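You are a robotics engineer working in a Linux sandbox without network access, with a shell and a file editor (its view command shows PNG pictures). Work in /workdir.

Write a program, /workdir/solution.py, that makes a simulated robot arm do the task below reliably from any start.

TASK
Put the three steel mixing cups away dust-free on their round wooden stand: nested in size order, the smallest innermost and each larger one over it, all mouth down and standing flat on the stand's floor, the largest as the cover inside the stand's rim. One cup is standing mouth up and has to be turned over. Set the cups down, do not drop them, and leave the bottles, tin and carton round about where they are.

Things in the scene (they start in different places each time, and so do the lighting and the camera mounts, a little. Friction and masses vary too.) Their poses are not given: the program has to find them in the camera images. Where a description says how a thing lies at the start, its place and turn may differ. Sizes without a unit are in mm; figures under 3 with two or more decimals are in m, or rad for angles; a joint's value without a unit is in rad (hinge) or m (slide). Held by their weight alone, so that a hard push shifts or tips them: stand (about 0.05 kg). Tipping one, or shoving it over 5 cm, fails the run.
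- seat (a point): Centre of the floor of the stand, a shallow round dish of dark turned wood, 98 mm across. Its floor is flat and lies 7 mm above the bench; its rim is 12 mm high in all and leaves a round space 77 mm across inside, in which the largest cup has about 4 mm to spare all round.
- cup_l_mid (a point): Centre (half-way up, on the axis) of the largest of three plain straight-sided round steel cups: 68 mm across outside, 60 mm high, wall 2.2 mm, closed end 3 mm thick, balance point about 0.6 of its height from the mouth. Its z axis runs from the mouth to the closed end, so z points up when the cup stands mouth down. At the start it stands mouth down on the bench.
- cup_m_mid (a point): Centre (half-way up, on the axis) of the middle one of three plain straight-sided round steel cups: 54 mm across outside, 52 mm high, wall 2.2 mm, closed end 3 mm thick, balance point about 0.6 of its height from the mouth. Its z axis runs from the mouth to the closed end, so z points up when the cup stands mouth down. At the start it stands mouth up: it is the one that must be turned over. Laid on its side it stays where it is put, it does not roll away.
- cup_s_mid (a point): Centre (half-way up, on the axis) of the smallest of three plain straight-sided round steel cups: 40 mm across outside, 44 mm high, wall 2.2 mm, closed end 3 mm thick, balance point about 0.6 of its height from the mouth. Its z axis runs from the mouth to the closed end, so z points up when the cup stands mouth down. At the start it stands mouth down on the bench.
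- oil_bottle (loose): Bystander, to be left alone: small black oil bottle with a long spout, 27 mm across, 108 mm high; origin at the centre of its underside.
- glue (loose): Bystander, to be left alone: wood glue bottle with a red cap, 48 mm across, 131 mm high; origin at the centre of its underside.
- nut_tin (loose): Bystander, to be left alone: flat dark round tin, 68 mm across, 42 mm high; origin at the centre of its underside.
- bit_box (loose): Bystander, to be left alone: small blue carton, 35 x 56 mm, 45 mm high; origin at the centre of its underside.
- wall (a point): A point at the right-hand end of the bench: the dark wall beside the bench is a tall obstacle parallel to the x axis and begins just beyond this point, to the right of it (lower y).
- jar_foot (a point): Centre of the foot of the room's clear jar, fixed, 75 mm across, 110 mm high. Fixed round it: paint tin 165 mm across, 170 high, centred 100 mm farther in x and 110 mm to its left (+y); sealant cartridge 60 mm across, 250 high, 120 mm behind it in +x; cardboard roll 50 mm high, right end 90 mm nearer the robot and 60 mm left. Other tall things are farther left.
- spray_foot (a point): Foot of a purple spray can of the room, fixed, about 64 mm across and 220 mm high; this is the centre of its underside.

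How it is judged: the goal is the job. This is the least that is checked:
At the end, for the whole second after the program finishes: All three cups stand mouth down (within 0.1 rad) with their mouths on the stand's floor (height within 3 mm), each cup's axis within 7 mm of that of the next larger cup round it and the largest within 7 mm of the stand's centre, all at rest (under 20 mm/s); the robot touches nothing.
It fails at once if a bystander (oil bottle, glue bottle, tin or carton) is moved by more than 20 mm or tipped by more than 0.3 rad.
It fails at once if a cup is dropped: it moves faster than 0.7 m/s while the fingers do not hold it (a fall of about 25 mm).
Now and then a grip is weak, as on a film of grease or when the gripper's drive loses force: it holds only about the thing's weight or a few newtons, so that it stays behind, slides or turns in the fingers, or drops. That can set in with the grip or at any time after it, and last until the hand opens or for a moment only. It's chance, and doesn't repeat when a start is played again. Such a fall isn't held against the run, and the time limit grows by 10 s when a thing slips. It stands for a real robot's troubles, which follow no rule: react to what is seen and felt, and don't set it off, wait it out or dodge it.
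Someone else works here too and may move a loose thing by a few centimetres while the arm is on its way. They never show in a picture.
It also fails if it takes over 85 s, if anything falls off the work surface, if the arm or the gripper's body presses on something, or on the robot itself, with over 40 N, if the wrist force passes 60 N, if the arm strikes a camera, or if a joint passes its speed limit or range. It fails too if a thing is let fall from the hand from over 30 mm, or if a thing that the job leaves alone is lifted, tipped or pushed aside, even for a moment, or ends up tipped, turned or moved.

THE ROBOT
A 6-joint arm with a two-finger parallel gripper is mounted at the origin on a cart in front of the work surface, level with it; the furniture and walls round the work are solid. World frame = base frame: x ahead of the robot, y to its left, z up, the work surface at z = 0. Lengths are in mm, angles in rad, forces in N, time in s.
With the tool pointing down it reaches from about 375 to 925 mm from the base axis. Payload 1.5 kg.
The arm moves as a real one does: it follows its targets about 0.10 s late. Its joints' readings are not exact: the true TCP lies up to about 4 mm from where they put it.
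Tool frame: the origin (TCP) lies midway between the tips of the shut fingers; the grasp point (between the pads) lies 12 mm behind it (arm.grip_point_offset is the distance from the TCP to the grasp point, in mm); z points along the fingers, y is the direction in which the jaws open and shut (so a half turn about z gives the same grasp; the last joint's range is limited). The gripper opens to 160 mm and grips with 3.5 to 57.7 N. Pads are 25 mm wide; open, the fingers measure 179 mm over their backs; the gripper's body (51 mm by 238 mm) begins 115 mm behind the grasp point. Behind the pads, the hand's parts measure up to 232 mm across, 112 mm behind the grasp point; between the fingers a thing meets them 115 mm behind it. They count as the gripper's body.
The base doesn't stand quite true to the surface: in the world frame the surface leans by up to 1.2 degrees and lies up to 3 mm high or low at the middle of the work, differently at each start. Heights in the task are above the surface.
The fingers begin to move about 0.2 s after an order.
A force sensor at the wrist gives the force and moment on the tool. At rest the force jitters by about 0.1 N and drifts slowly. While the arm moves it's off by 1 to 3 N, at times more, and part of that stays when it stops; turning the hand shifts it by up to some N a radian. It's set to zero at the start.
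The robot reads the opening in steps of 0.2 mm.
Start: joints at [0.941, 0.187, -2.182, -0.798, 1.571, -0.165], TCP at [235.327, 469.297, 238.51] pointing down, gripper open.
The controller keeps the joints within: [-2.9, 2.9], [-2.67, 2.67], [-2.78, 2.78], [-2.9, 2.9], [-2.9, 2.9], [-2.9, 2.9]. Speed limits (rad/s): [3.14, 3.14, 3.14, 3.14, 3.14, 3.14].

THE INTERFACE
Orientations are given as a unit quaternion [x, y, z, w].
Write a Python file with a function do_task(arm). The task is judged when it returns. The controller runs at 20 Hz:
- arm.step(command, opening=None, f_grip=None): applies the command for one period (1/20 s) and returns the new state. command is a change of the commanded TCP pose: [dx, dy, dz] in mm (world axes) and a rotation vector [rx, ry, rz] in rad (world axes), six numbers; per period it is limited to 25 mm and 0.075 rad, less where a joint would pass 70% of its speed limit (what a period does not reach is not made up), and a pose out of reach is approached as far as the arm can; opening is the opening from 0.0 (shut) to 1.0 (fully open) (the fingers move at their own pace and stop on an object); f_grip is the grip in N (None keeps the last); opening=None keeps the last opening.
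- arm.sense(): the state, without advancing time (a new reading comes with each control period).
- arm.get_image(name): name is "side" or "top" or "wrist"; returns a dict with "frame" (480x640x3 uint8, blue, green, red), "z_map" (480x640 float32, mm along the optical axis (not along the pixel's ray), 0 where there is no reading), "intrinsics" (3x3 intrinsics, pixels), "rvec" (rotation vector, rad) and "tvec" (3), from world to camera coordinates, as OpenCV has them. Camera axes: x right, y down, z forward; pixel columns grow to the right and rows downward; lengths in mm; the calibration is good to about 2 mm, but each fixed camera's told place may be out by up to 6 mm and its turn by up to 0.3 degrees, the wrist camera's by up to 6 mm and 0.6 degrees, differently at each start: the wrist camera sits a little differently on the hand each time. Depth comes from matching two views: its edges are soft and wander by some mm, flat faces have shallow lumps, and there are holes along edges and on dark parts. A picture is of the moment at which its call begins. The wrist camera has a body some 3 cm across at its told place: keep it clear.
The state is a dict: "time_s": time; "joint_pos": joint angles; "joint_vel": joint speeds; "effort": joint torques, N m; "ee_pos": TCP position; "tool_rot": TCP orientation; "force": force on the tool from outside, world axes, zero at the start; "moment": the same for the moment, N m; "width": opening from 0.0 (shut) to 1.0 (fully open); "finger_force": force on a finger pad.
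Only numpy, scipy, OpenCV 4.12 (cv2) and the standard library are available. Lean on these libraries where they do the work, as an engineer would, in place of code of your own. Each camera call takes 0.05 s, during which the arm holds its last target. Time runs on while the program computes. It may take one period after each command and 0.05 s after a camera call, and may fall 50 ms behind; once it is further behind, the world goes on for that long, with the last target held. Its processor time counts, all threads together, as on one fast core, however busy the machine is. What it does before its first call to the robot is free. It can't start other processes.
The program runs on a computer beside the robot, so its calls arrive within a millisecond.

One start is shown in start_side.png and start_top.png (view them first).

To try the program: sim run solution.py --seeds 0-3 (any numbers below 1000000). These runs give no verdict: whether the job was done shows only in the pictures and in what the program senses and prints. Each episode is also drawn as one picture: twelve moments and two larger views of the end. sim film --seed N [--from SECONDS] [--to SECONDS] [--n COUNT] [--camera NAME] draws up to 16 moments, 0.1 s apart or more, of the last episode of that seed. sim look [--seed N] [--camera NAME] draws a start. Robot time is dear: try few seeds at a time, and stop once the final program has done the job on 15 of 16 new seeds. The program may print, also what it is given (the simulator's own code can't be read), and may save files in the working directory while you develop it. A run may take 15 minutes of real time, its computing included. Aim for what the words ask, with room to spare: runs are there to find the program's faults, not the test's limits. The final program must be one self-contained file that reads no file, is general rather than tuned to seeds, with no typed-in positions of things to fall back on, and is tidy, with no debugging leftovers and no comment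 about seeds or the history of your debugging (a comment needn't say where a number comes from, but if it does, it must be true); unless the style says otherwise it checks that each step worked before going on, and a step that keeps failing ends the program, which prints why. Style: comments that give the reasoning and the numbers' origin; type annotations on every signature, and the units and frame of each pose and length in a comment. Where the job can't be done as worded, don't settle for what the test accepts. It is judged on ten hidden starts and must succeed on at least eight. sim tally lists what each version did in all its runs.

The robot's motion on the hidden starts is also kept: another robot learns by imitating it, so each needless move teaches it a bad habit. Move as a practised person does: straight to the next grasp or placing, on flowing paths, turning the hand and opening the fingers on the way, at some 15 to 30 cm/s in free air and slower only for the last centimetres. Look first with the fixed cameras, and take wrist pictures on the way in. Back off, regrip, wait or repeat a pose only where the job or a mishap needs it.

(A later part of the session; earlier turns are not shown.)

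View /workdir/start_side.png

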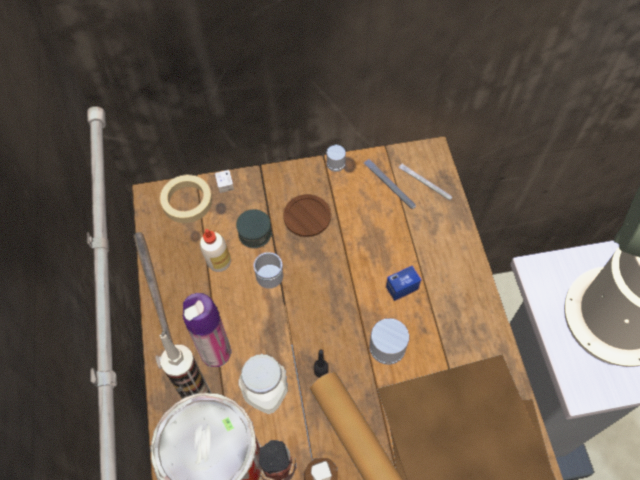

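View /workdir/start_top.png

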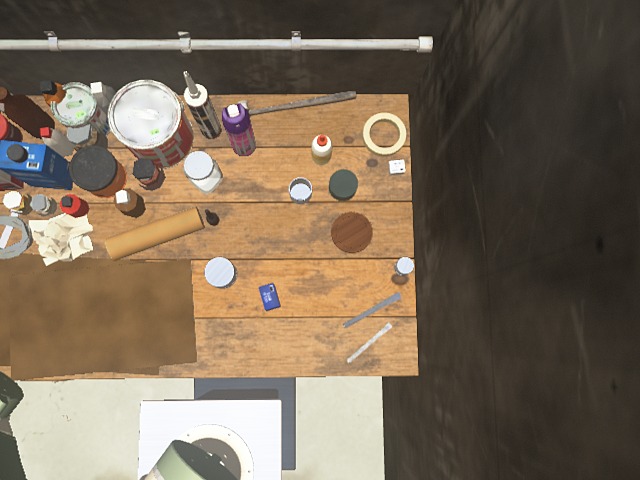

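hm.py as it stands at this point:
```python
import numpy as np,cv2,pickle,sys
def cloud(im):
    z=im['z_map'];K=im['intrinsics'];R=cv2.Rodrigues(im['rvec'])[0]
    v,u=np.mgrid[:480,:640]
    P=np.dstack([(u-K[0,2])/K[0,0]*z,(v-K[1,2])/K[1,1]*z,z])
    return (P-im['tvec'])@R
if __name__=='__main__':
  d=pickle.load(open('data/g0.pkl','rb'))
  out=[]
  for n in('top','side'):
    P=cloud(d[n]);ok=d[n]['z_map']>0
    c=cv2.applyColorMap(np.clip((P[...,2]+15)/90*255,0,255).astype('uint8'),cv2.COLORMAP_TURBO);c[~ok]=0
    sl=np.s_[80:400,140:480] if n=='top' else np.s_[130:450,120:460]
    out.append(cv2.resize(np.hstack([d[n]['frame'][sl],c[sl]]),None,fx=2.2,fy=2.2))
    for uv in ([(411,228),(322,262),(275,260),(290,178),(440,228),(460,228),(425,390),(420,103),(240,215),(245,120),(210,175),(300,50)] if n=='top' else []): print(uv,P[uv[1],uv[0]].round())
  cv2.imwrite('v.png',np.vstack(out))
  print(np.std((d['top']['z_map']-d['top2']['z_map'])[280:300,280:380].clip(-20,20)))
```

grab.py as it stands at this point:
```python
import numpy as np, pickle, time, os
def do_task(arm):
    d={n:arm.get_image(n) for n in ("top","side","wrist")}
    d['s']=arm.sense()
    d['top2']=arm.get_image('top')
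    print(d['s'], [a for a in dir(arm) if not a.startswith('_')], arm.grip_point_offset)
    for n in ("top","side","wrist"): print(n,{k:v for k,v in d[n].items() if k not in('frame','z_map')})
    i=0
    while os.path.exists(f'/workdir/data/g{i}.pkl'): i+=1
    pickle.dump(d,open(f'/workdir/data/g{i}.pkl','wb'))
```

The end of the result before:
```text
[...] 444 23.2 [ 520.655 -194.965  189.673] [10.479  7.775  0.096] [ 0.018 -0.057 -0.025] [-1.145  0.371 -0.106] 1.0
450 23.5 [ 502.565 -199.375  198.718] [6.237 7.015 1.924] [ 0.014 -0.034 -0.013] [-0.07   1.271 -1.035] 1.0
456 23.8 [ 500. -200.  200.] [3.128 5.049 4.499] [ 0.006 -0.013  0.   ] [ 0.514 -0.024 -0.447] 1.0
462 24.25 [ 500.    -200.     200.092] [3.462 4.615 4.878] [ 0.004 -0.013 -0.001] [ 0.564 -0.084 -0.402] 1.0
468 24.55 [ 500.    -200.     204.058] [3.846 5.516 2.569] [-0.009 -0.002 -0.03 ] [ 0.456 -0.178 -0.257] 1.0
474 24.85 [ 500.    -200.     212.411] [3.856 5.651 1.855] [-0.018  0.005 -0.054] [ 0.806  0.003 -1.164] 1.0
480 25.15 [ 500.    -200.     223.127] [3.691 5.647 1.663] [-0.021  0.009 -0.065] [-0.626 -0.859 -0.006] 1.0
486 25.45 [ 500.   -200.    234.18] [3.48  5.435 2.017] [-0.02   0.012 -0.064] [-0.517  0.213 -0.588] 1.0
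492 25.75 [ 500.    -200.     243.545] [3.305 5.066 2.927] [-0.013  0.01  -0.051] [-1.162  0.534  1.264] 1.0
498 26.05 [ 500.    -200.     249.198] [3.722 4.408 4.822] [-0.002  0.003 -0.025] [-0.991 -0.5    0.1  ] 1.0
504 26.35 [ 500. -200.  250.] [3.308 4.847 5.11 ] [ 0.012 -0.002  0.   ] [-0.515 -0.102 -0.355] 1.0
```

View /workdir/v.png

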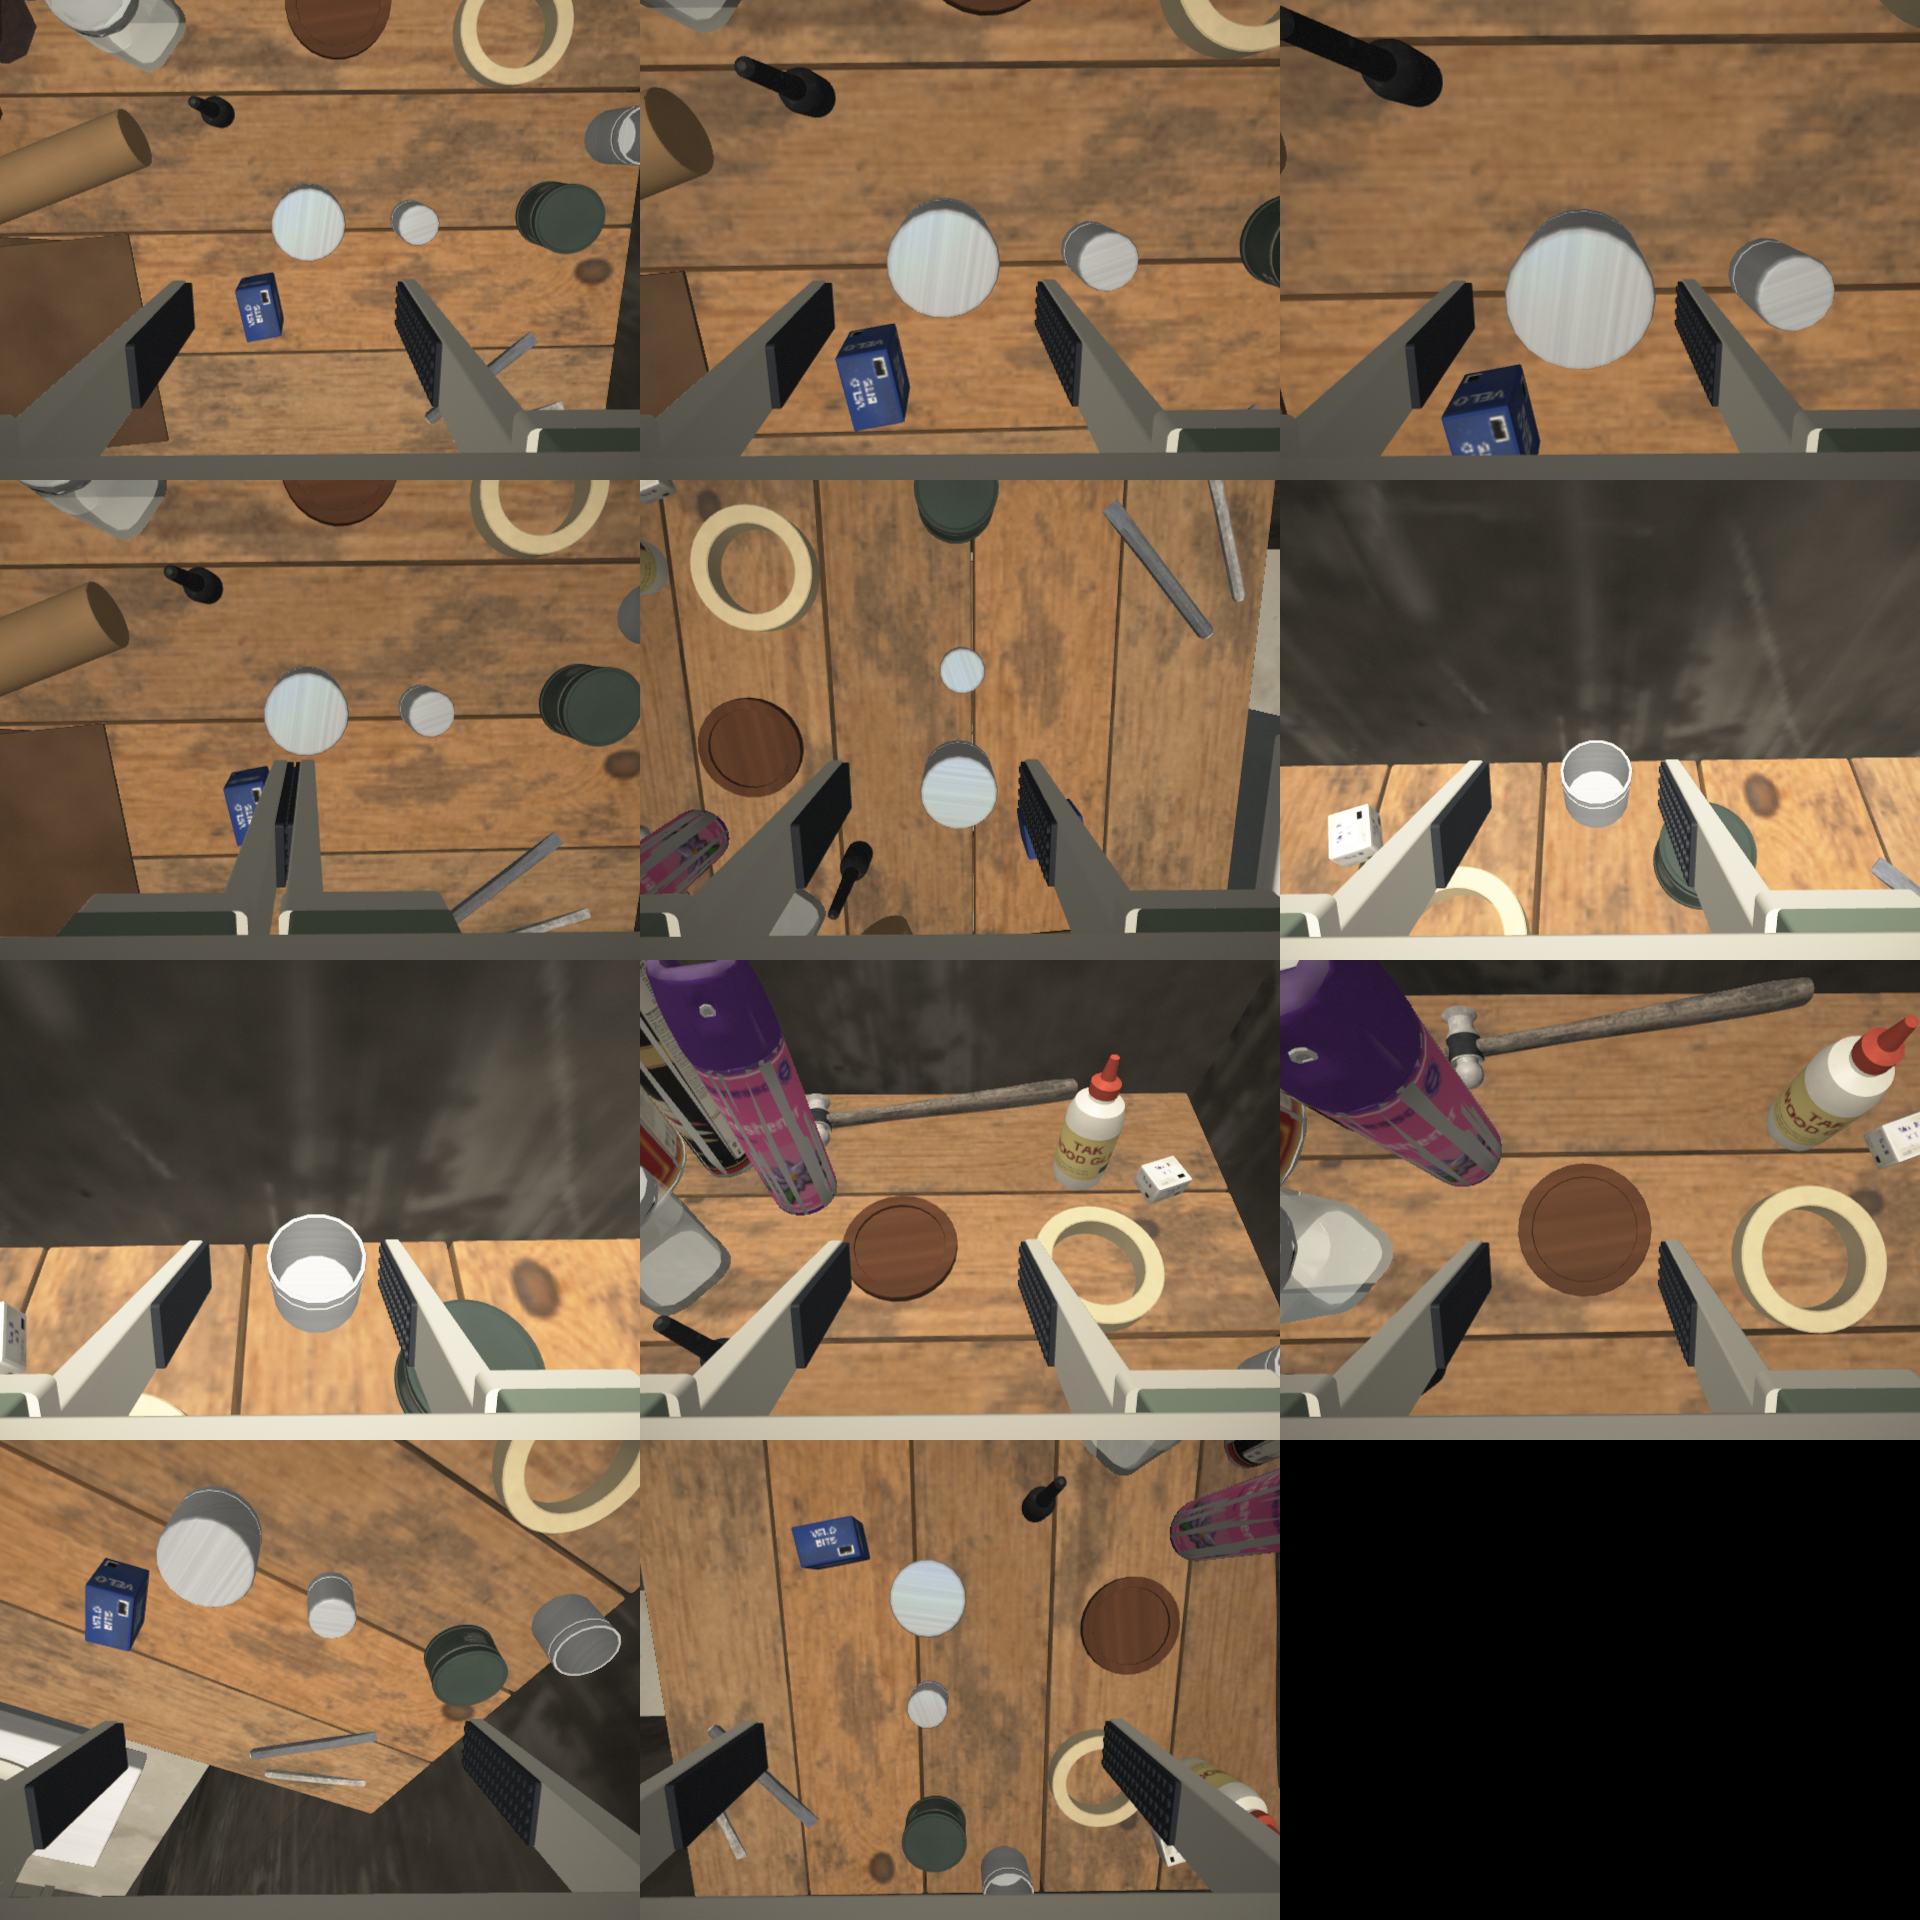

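```bash
cd /workdir; cat > a2.py <<'E'
import numpy as np,cv2,pickle
from scipy.spatial.transform import Rotation as Ro
from scipy.optimize import least_squares
from hm import cloud
np.set_printoptions(precision=3,suppress=True,linewidth=160)
log,pics=pickle.load(open('data/ex0.pkl','rb'))
Q=np.array([l[2]['joint_pos'] for l in log]);P=np.array([l[2]['ee_pos'] for l in log]);R=Ro.from_quat([l[2]['tool_rot'] for l in log])
ax=lambda a,t:Ro.from_rotvec(np.outer(t,a))
X,Y,Z=np.eye(3)
import itertools
best=[]
for s2,s3,s4,s5,s6 in itertools.product((1,-1),repeat=5):
  for a5 in (X,Z):
   for a6 in (X,Y,Z):
    Rs=[ax(Z,Q[:,0])]
    for a,s,j in((Y,s2,1),(Y,s3,2),(Y,s4,3),(a5,s5,4),(a6,s6,5)): Rs.append(Rs[-1]*ax(a*s,Q[:,j]))
    D=Rs[-1].inv()*R; e=(D*D.mean().inv()).magnitude().max()
    best.append((e,s2,s3,s4,s5,s6,a5,a6,D.mean().as_matrix(),Rs))
best.sort(key=lambda b:b[0])
for b in best[:2]: print(b[:9])
Rs=best[0][9]
A=np.concatenate([np.tile(np.eye(3)[:,2:],(len(Q),1,1))]+[r.as_matrix() for r in Rs],2).reshape(-1,19)
x,*_=np.linalg.lstsq(A,P.ravel(),rcond=1e-6);print(x[0],x[1:].reshape(6,3),np.abs(A@x-P.ravel()).max())
o=[]
for k in (2,6,8,9):
    im=pics[k]['wrist'];C=cloud(im);c=cv2.applyColorMap(np.clip((C[...,2]+15)/90*255,0,255).astype('uint8'),cv2.COLORMAP_TURBO);c[im['z_map']==0]=0;o.append(c)
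cv2.imwrite('v.png',np.vstack([np.hstack(o[:2]),np.hstack(o[2:])]))
# hand geometry in tool frame
for k in (0,3,10):
  s=pics[k]['s'];im=pics[k]['wrist'];C=(cloud(im)-s['ee_pos'])@Ro.from_quat(s['tool_rot']).as_matrix()
  m=(im['z_map']>0)&(im['z_map']<215);C=C[m]
  for z in range(0,-150,-15):
    for sg in(1,-1):
      c=C[(abs(C[:,2]-z+5)<5)&(C[:,1]*sg>0)]
      if len(c)>10: print(k,z,sg,np.percentile(c[:,0],[3,97]),np.percentile(c[:,1],[3,97]),end=' | ')
    print()
E
python3 a2.py
```

View /workdir/v.png

```text
(np.float64(1.445423399447813e-15), 1, -1, 1, 1, -1, array([0., 0., 1.]), array([0., 1., 0.]), array([[-0., -1., -0.],
       [-0.,  0., -1.],
       [ 1., -0., -0.]]))
(np.float64(0.8725762366864679), 1, -1, 1, -1, 1, array([1., 0., 0.]), array([1., 0., 0.]), array([[-0.139, -0.038,  0.99 ],
       [-0.98 , -0.137, -0.143],
       [ 0.141, -0.99 , -0.018]]))
169.78000000000043 [[   0.      21.583  169.78 ]
 [   0.      21.582  420.47 ]
 [   0.      21.582  333.94 ]
 [   0.      21.583  103.235]
 [  -0.    -137.585  103.235]
 [   0.    -137.585    0.   ]] 8.810729923425242e-13
0 0 1 [-27.825   7.557] [50.37  72.639] | 0 0 -1 [-33.129   7.619] [-73.259 -47.072] | 
0 -15 1 [-21.216   8.329] [49.466 67.186] | 0 -15 -1 [-30.767   8.674] [-70.565 -46.072] | 
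0 -30 1 [-29.675   8.597] [49.898 71.891] | 0 -30 -1 [-21.551   8.086] [-63.052 -45.317] | 
0 -45 1 [-27.111   8.71 ] [49.82 66.7 ] | 0 -45 -1 [-24.947   8.721] [-66.323 -45.713] | 
0 -60 1 [-17.414   9.141] [49.897 61.779] | 0 -60 -1 [-17.572   8.732] [-64.489 -45.445] | 
0 -75 1 [-13.425   8.928] [52.21  63.302] | 0 -75 -1 [-15.746   8.459] [-57.858 -48.108] | 
0 -90 1 [-10.773   8.899] [52.139 61.599] | 0 -90 -1 [-12.076   8.8  ] [-56.942 -47.941] | 
0 -105 1 [-2.053 10.797] [49.932 68.364] | 0 -105 -1 [-2.302  9.095] [-55.394 -46.132] | 
0 -120 1 [10.583 17.509] [39.168 74.636] | 0 -120 -1 [ 7.302 16.491] [-49.884  -7.798] | 
0 -135 1 [19.121 21.284] [ 2.099 61.807] | 0 -135 -1 [18.572 21.082] [-36.176  -1.008] | 
3 0 1 [-6.085  7.786] [ 0.317 11.293] | 3 0 -1 [-5.007  8.281] [-12.663  -0.424] | 
3 -15 1 [1.531 8.67 ] [ 0.408 11.143] | 3 -15 -1 [-7.638  9.033] [-13.783  -0.224] | 
3 -30 1 [6.038 9.196] [ 0.402 11.136] | 3 -30 -1 [-26.173   9.006] [-15.222  -0.302] | 
3 -45 1 [4.902 8.773] [ 0.562 12.403] | 3 -45 -1 [-31.258   9.143] [-17.61   -0.489] | 
3 -60 1 [-15.232   8.943] [ 0.46  12.747] | 3 -60 -1 [-19.54    9.393] [-13.77  -0.24] | 
3 -75 1 [-8.466  8.957] [ 3.423 17.953] | 3 -75 -1 [-14.241   9.29 ] [-13.64  -0.57] | 
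3 -90 1 [-3.454  9.152] [ 5.383 42.796] | 3 -90 -1 [-9.723  9.156] [-31.778  -0.755] | 
3 -105 1 [-3.207 12.154] [ 3.765 69.615] | 3 -105 -1 [-2.116 11.675] [-43.193  -0.651] | 
3 -120 1 [12.829 17.352] [ 6.468 38.21 ] | 3 -120 -1 [12.217 17.352] [-31.946  -1.161] | 
3 -135 1 [19.053 21.28 ] [ 2.122 61.303] | 3 -135 -1 [18.451 21.101] [-35.743  -1.026] | 
10 0 1 [-31.066   8.055] [81.796 99.778] | 10 0 -1 [-23.435   7.488] [-105.493  -78.611] | 
10 -15 1 [-24.646   8.207] [81.191 93.609] | 10 -15 -1 [-25.805   8.144] [-107.024  -77.572] | 
10 -30 1 [-17.289   8.979] [81.212 94.12 ] | 10 -30 -1 [-22.753   8.352] [-98.67 -77.6 ] | 
10 -45 1 [-17.67    9.297] [80.966 96.575] | 10 -45 -1 [-21.48    7.834] [-92.462 -77.39 ] | 
10 -60 1 [-15.539   9.077] [81.618 95.186] | 10 -60 -1 [-17.413   8.418] [-88.101 -77.423] | 
10 -75 1 [-14.402   9.255] [83.871 93.582] | 10 -75 -1 [-15.006   7.957] [-83.301 -79.968] | 
10 -90 1 [-11.024   9.113] [84.102 91.785] | 
10 -105 1 [-2.5    9.322] [54.547 88.243] | 10 -105 -1 [-5.924  1.161] [-58.05  -9.2 ] | 
10 -120 1 [ 7.014 14.122] [ 6.955 73.485] | 10 -120 -1 [ 5.95  13.456] [-49.476  -1.387] | 
10 -135 1 [19.145 21.298] [ 2.058 61.51 ] | 10 -135 -1 [18.608 21.161] [-35.862  -0.968] |
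```

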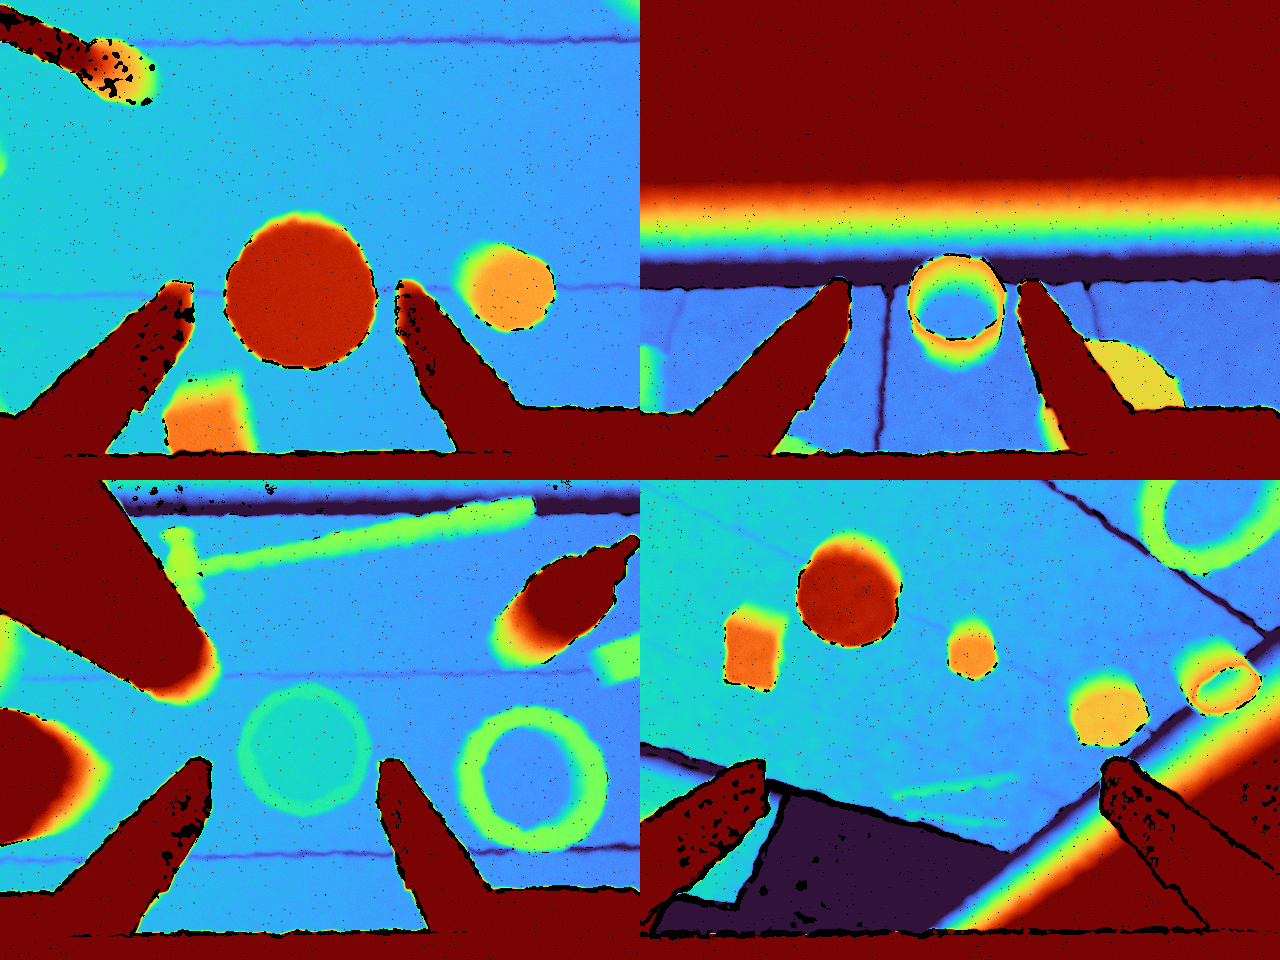

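```bash
cd /workdir; cat > grab.py <<'E'
import numpy as np, pickle, os
def do_task(arm):
    d={n:arm.get_image(n) for n in ("top","side","wrist")}
    d['s']=arm.sense()
    print(d['s']['joint_pos'].round(4),d['s']['ee_pos'].round(1))
    pickle.dump(d,open('/workdir/data/s%d.pkl'%abs(int(d['top']['tvec'].sum()*1000)),'wb'))
E
time sim run grab.py --seeds 1-15 | grep -v peaks; ls -tr data; python3 -c "
import cv2,numpy as np,pickle,glob,os
fs=sorted(glob.glob('data/s*.pkl'),key=os.path.getmtime)
for i,f in enumerate(fs): os.rename(f,f'data/g{i+1}.pkl')
D=[pickle.load(open(f'data/g{i}.pkl','rb')) for i in range(16)]
for n,sl,o in (('top',np.s_[70:400,130:470],'v.png'),('side',np.s_[110:440,120:480],'v2.png'),('wrist',np.s_[250:,:],'v3.png')):
  w=[d[n]['frame'][sl] for d in D];k=2 if n=='wrist' else 4
  cv2.imwrite(o,np.vstack([np.hstack(w[i:i+k]) for i in range(0,8 if n=='wrist' else 16,k)]))
from scipy.spatial.transform import Rotation as Ro
for p in D:
    s=p['s'];R=Ro.from_quat(s['tool_rot']).as_matrix();Rc=cv2.Rodrigues(p['wrist']['rvec'])[0];c=-Rc.T@p['wrist']['tvec']
    print((R.T@(c-s['ee_pos'])).round(1),Ro.from_matrix(R.T@Rc.T).as_rotvec().round(3),p['wrist']['intrinsics'][[0,0,1],[0,2,2]].round(1))
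"
```

View /workdir/v.png

View /workdir/v2.png

View /workdir/v3.png

```text
seed 1: ran (1.45 s)
  printed:
    [ 0.9409  0.1923 -2.1896 -0.7918  1.571  -0.1652] [231.4 464.2 231. ]
seed 2: ran (1.45 s)
  printed:
    [ 0.9408  0.1925 -2.1895 -0.7918  1.5709 -0.1652] [231.6 464.2 231. ]
seed 3: ran (1.45 s)
  printed:
    [ 0.9406  0.1925 -2.1894 -0.7918  1.5707 -0.1652] [231.7 464.1 231. ]
seed 4: ran (1.45 s)
  printed:
    [ 0.9409  0.1924 -2.1896 -0.7918  1.5709 -0.1652] [231.5 464.2 231. ]
seed 5: ran (1.45 s)
  printed:
    [ 0.9408  0.1925 -2.1895 -0.7918  1.5709 -0.1652] [231.6 464.2 231. ]
seed 6: ran (1.45 s)
  printed:
    [ 0.9409  0.1925 -2.1815 -0.7919  1.571  -0.1652] [233.9 467.6 234.5]
seed 7: ran (1.45 s)
  printed:
    [ 0.9407  0.187  -2.1896 -0.7919  1.5708 -0.1652] [232.  464.6 233.8]
seed 8: ran (1.45 s)
  printed:
    [ 0.9409  0.1925 -2.1815 -0.7919  1.5709 -0.1652] [234.  467.6 234.5]
seed 9: ran (1.45 s)
  printed:
    [ 0.9409  0.1923 -2.1897 -0.7918  1.5709 -0.1652] [231.5 464.2 231. ]
seed 10: ran (1.45 s)
  printed:
    [ 0.9409  0.1924 -2.1896 -0.7918  1.571  -0.1652] [231.5 464.2 231. ]
seed 11: ran (1.45 s)
  printed:
    [ 0.9407  0.187  -2.1897 -0.7919  1.5708 -0.1652] [231.9 464.5 233.7]
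seed 12: ran (1.45 s)
  printed:
    [ 0.9407  0.1924 -2.1896 -0.7918  1.5707 -0.1652] [231.6 464.1 231. ]
seed 13: ran (1.45 s)
  printed:
    [ 0.9409  0.1924 -2.1896 -0.7918  1.571  -0.1652] [231.5 464.2 231. ]
seed 14: ran (1.45 s)
  printed:
    [ 0.9407  0.1924 -2.1896 -0.7918  1.5708 -0.1652] [231.6 464.1 231. ]
seed 15: ran (1.45 s)
  printed:
    [ 0.9408  0.1925 -2.1895 -0.7918  1.5709 -0.1652] [231.6 464.2 231. ]
15 run
g0.pkl
ex0.pkl
s1593693.pkl
s1606441.pkl
s1624165.pkl
s1579865.pkl
s1542203.pkl
s1577226.pkl
s1599851.pkl
s1615505.pkl
s1614136.pkl
s1611705.pkl
s1567777.pkl
s1559103.pkl
s1590356.pkl
s1582221.pkl
s1612922.pkl
[  69.4   13.1 -199.8] [-0.174 -0.176  1.564] [435.5 318.3 245.1]
[  69.4   13.1 -199.6] [-0.174 -0.176  1.564] [435.5 318.3 245.1]
[  69.4   13.1 -199.6] [-0.174 -0.176  1.564] [435.5 318.3 245.1]
[  69.4   13.1 -199.6] [-0.174 -0.176  1.564] [435.5 318.3 245.1]
[  69.4   13.1 -199.6] [-0.174 -0.176  1.564] [435.5 318.3 245.1]
[  69.4   13.1 -199.8] [-0.174 -0.176  1.564] [435.5 318.3 245.1]
[  69.4   13.1 -199.8] [-0.174 -0.175  1.564] [435.5 318.3 245.1]
[  69.4   13.1 -199.8] [-0.174 -0.175  1.564] [435.5 318.3 245.1]
[  69.4   13.1 -199.6] [-0.174 -0.176  1.564] [435.5 318.3 245.1]
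[  69.4   13.1 -199.6] [-0.174 -0.176  1.564] [435.5 318.3 245.1]
[  69.4   13.1 -199.6] [-0.174 -0.176  1.564] [435.5 318.3 245.1]
[  69.4   13.1 -199.6] [-0.174 -0.176  1.564] [435.5 318.3 245.1]
[  69.4   13.1 -199.8] [-0.174 -0.176  1.564] [435.5 318.3 245.1]
[  69.4   13.1 -199.6] [-0.174 -0.176  1.564] [435.5 318.3 245.1]
[  69.3   13.1 -199.6] [-0.174 -0.176  1.564] [435.5 318.3 245.1]
[  69.4   13.1 -199.6] [-0.174 -0.176  1.564] [435.5 318.3 245.1]

real	0m55.827s
user	0m0.061s
sys	0m0.038s
```

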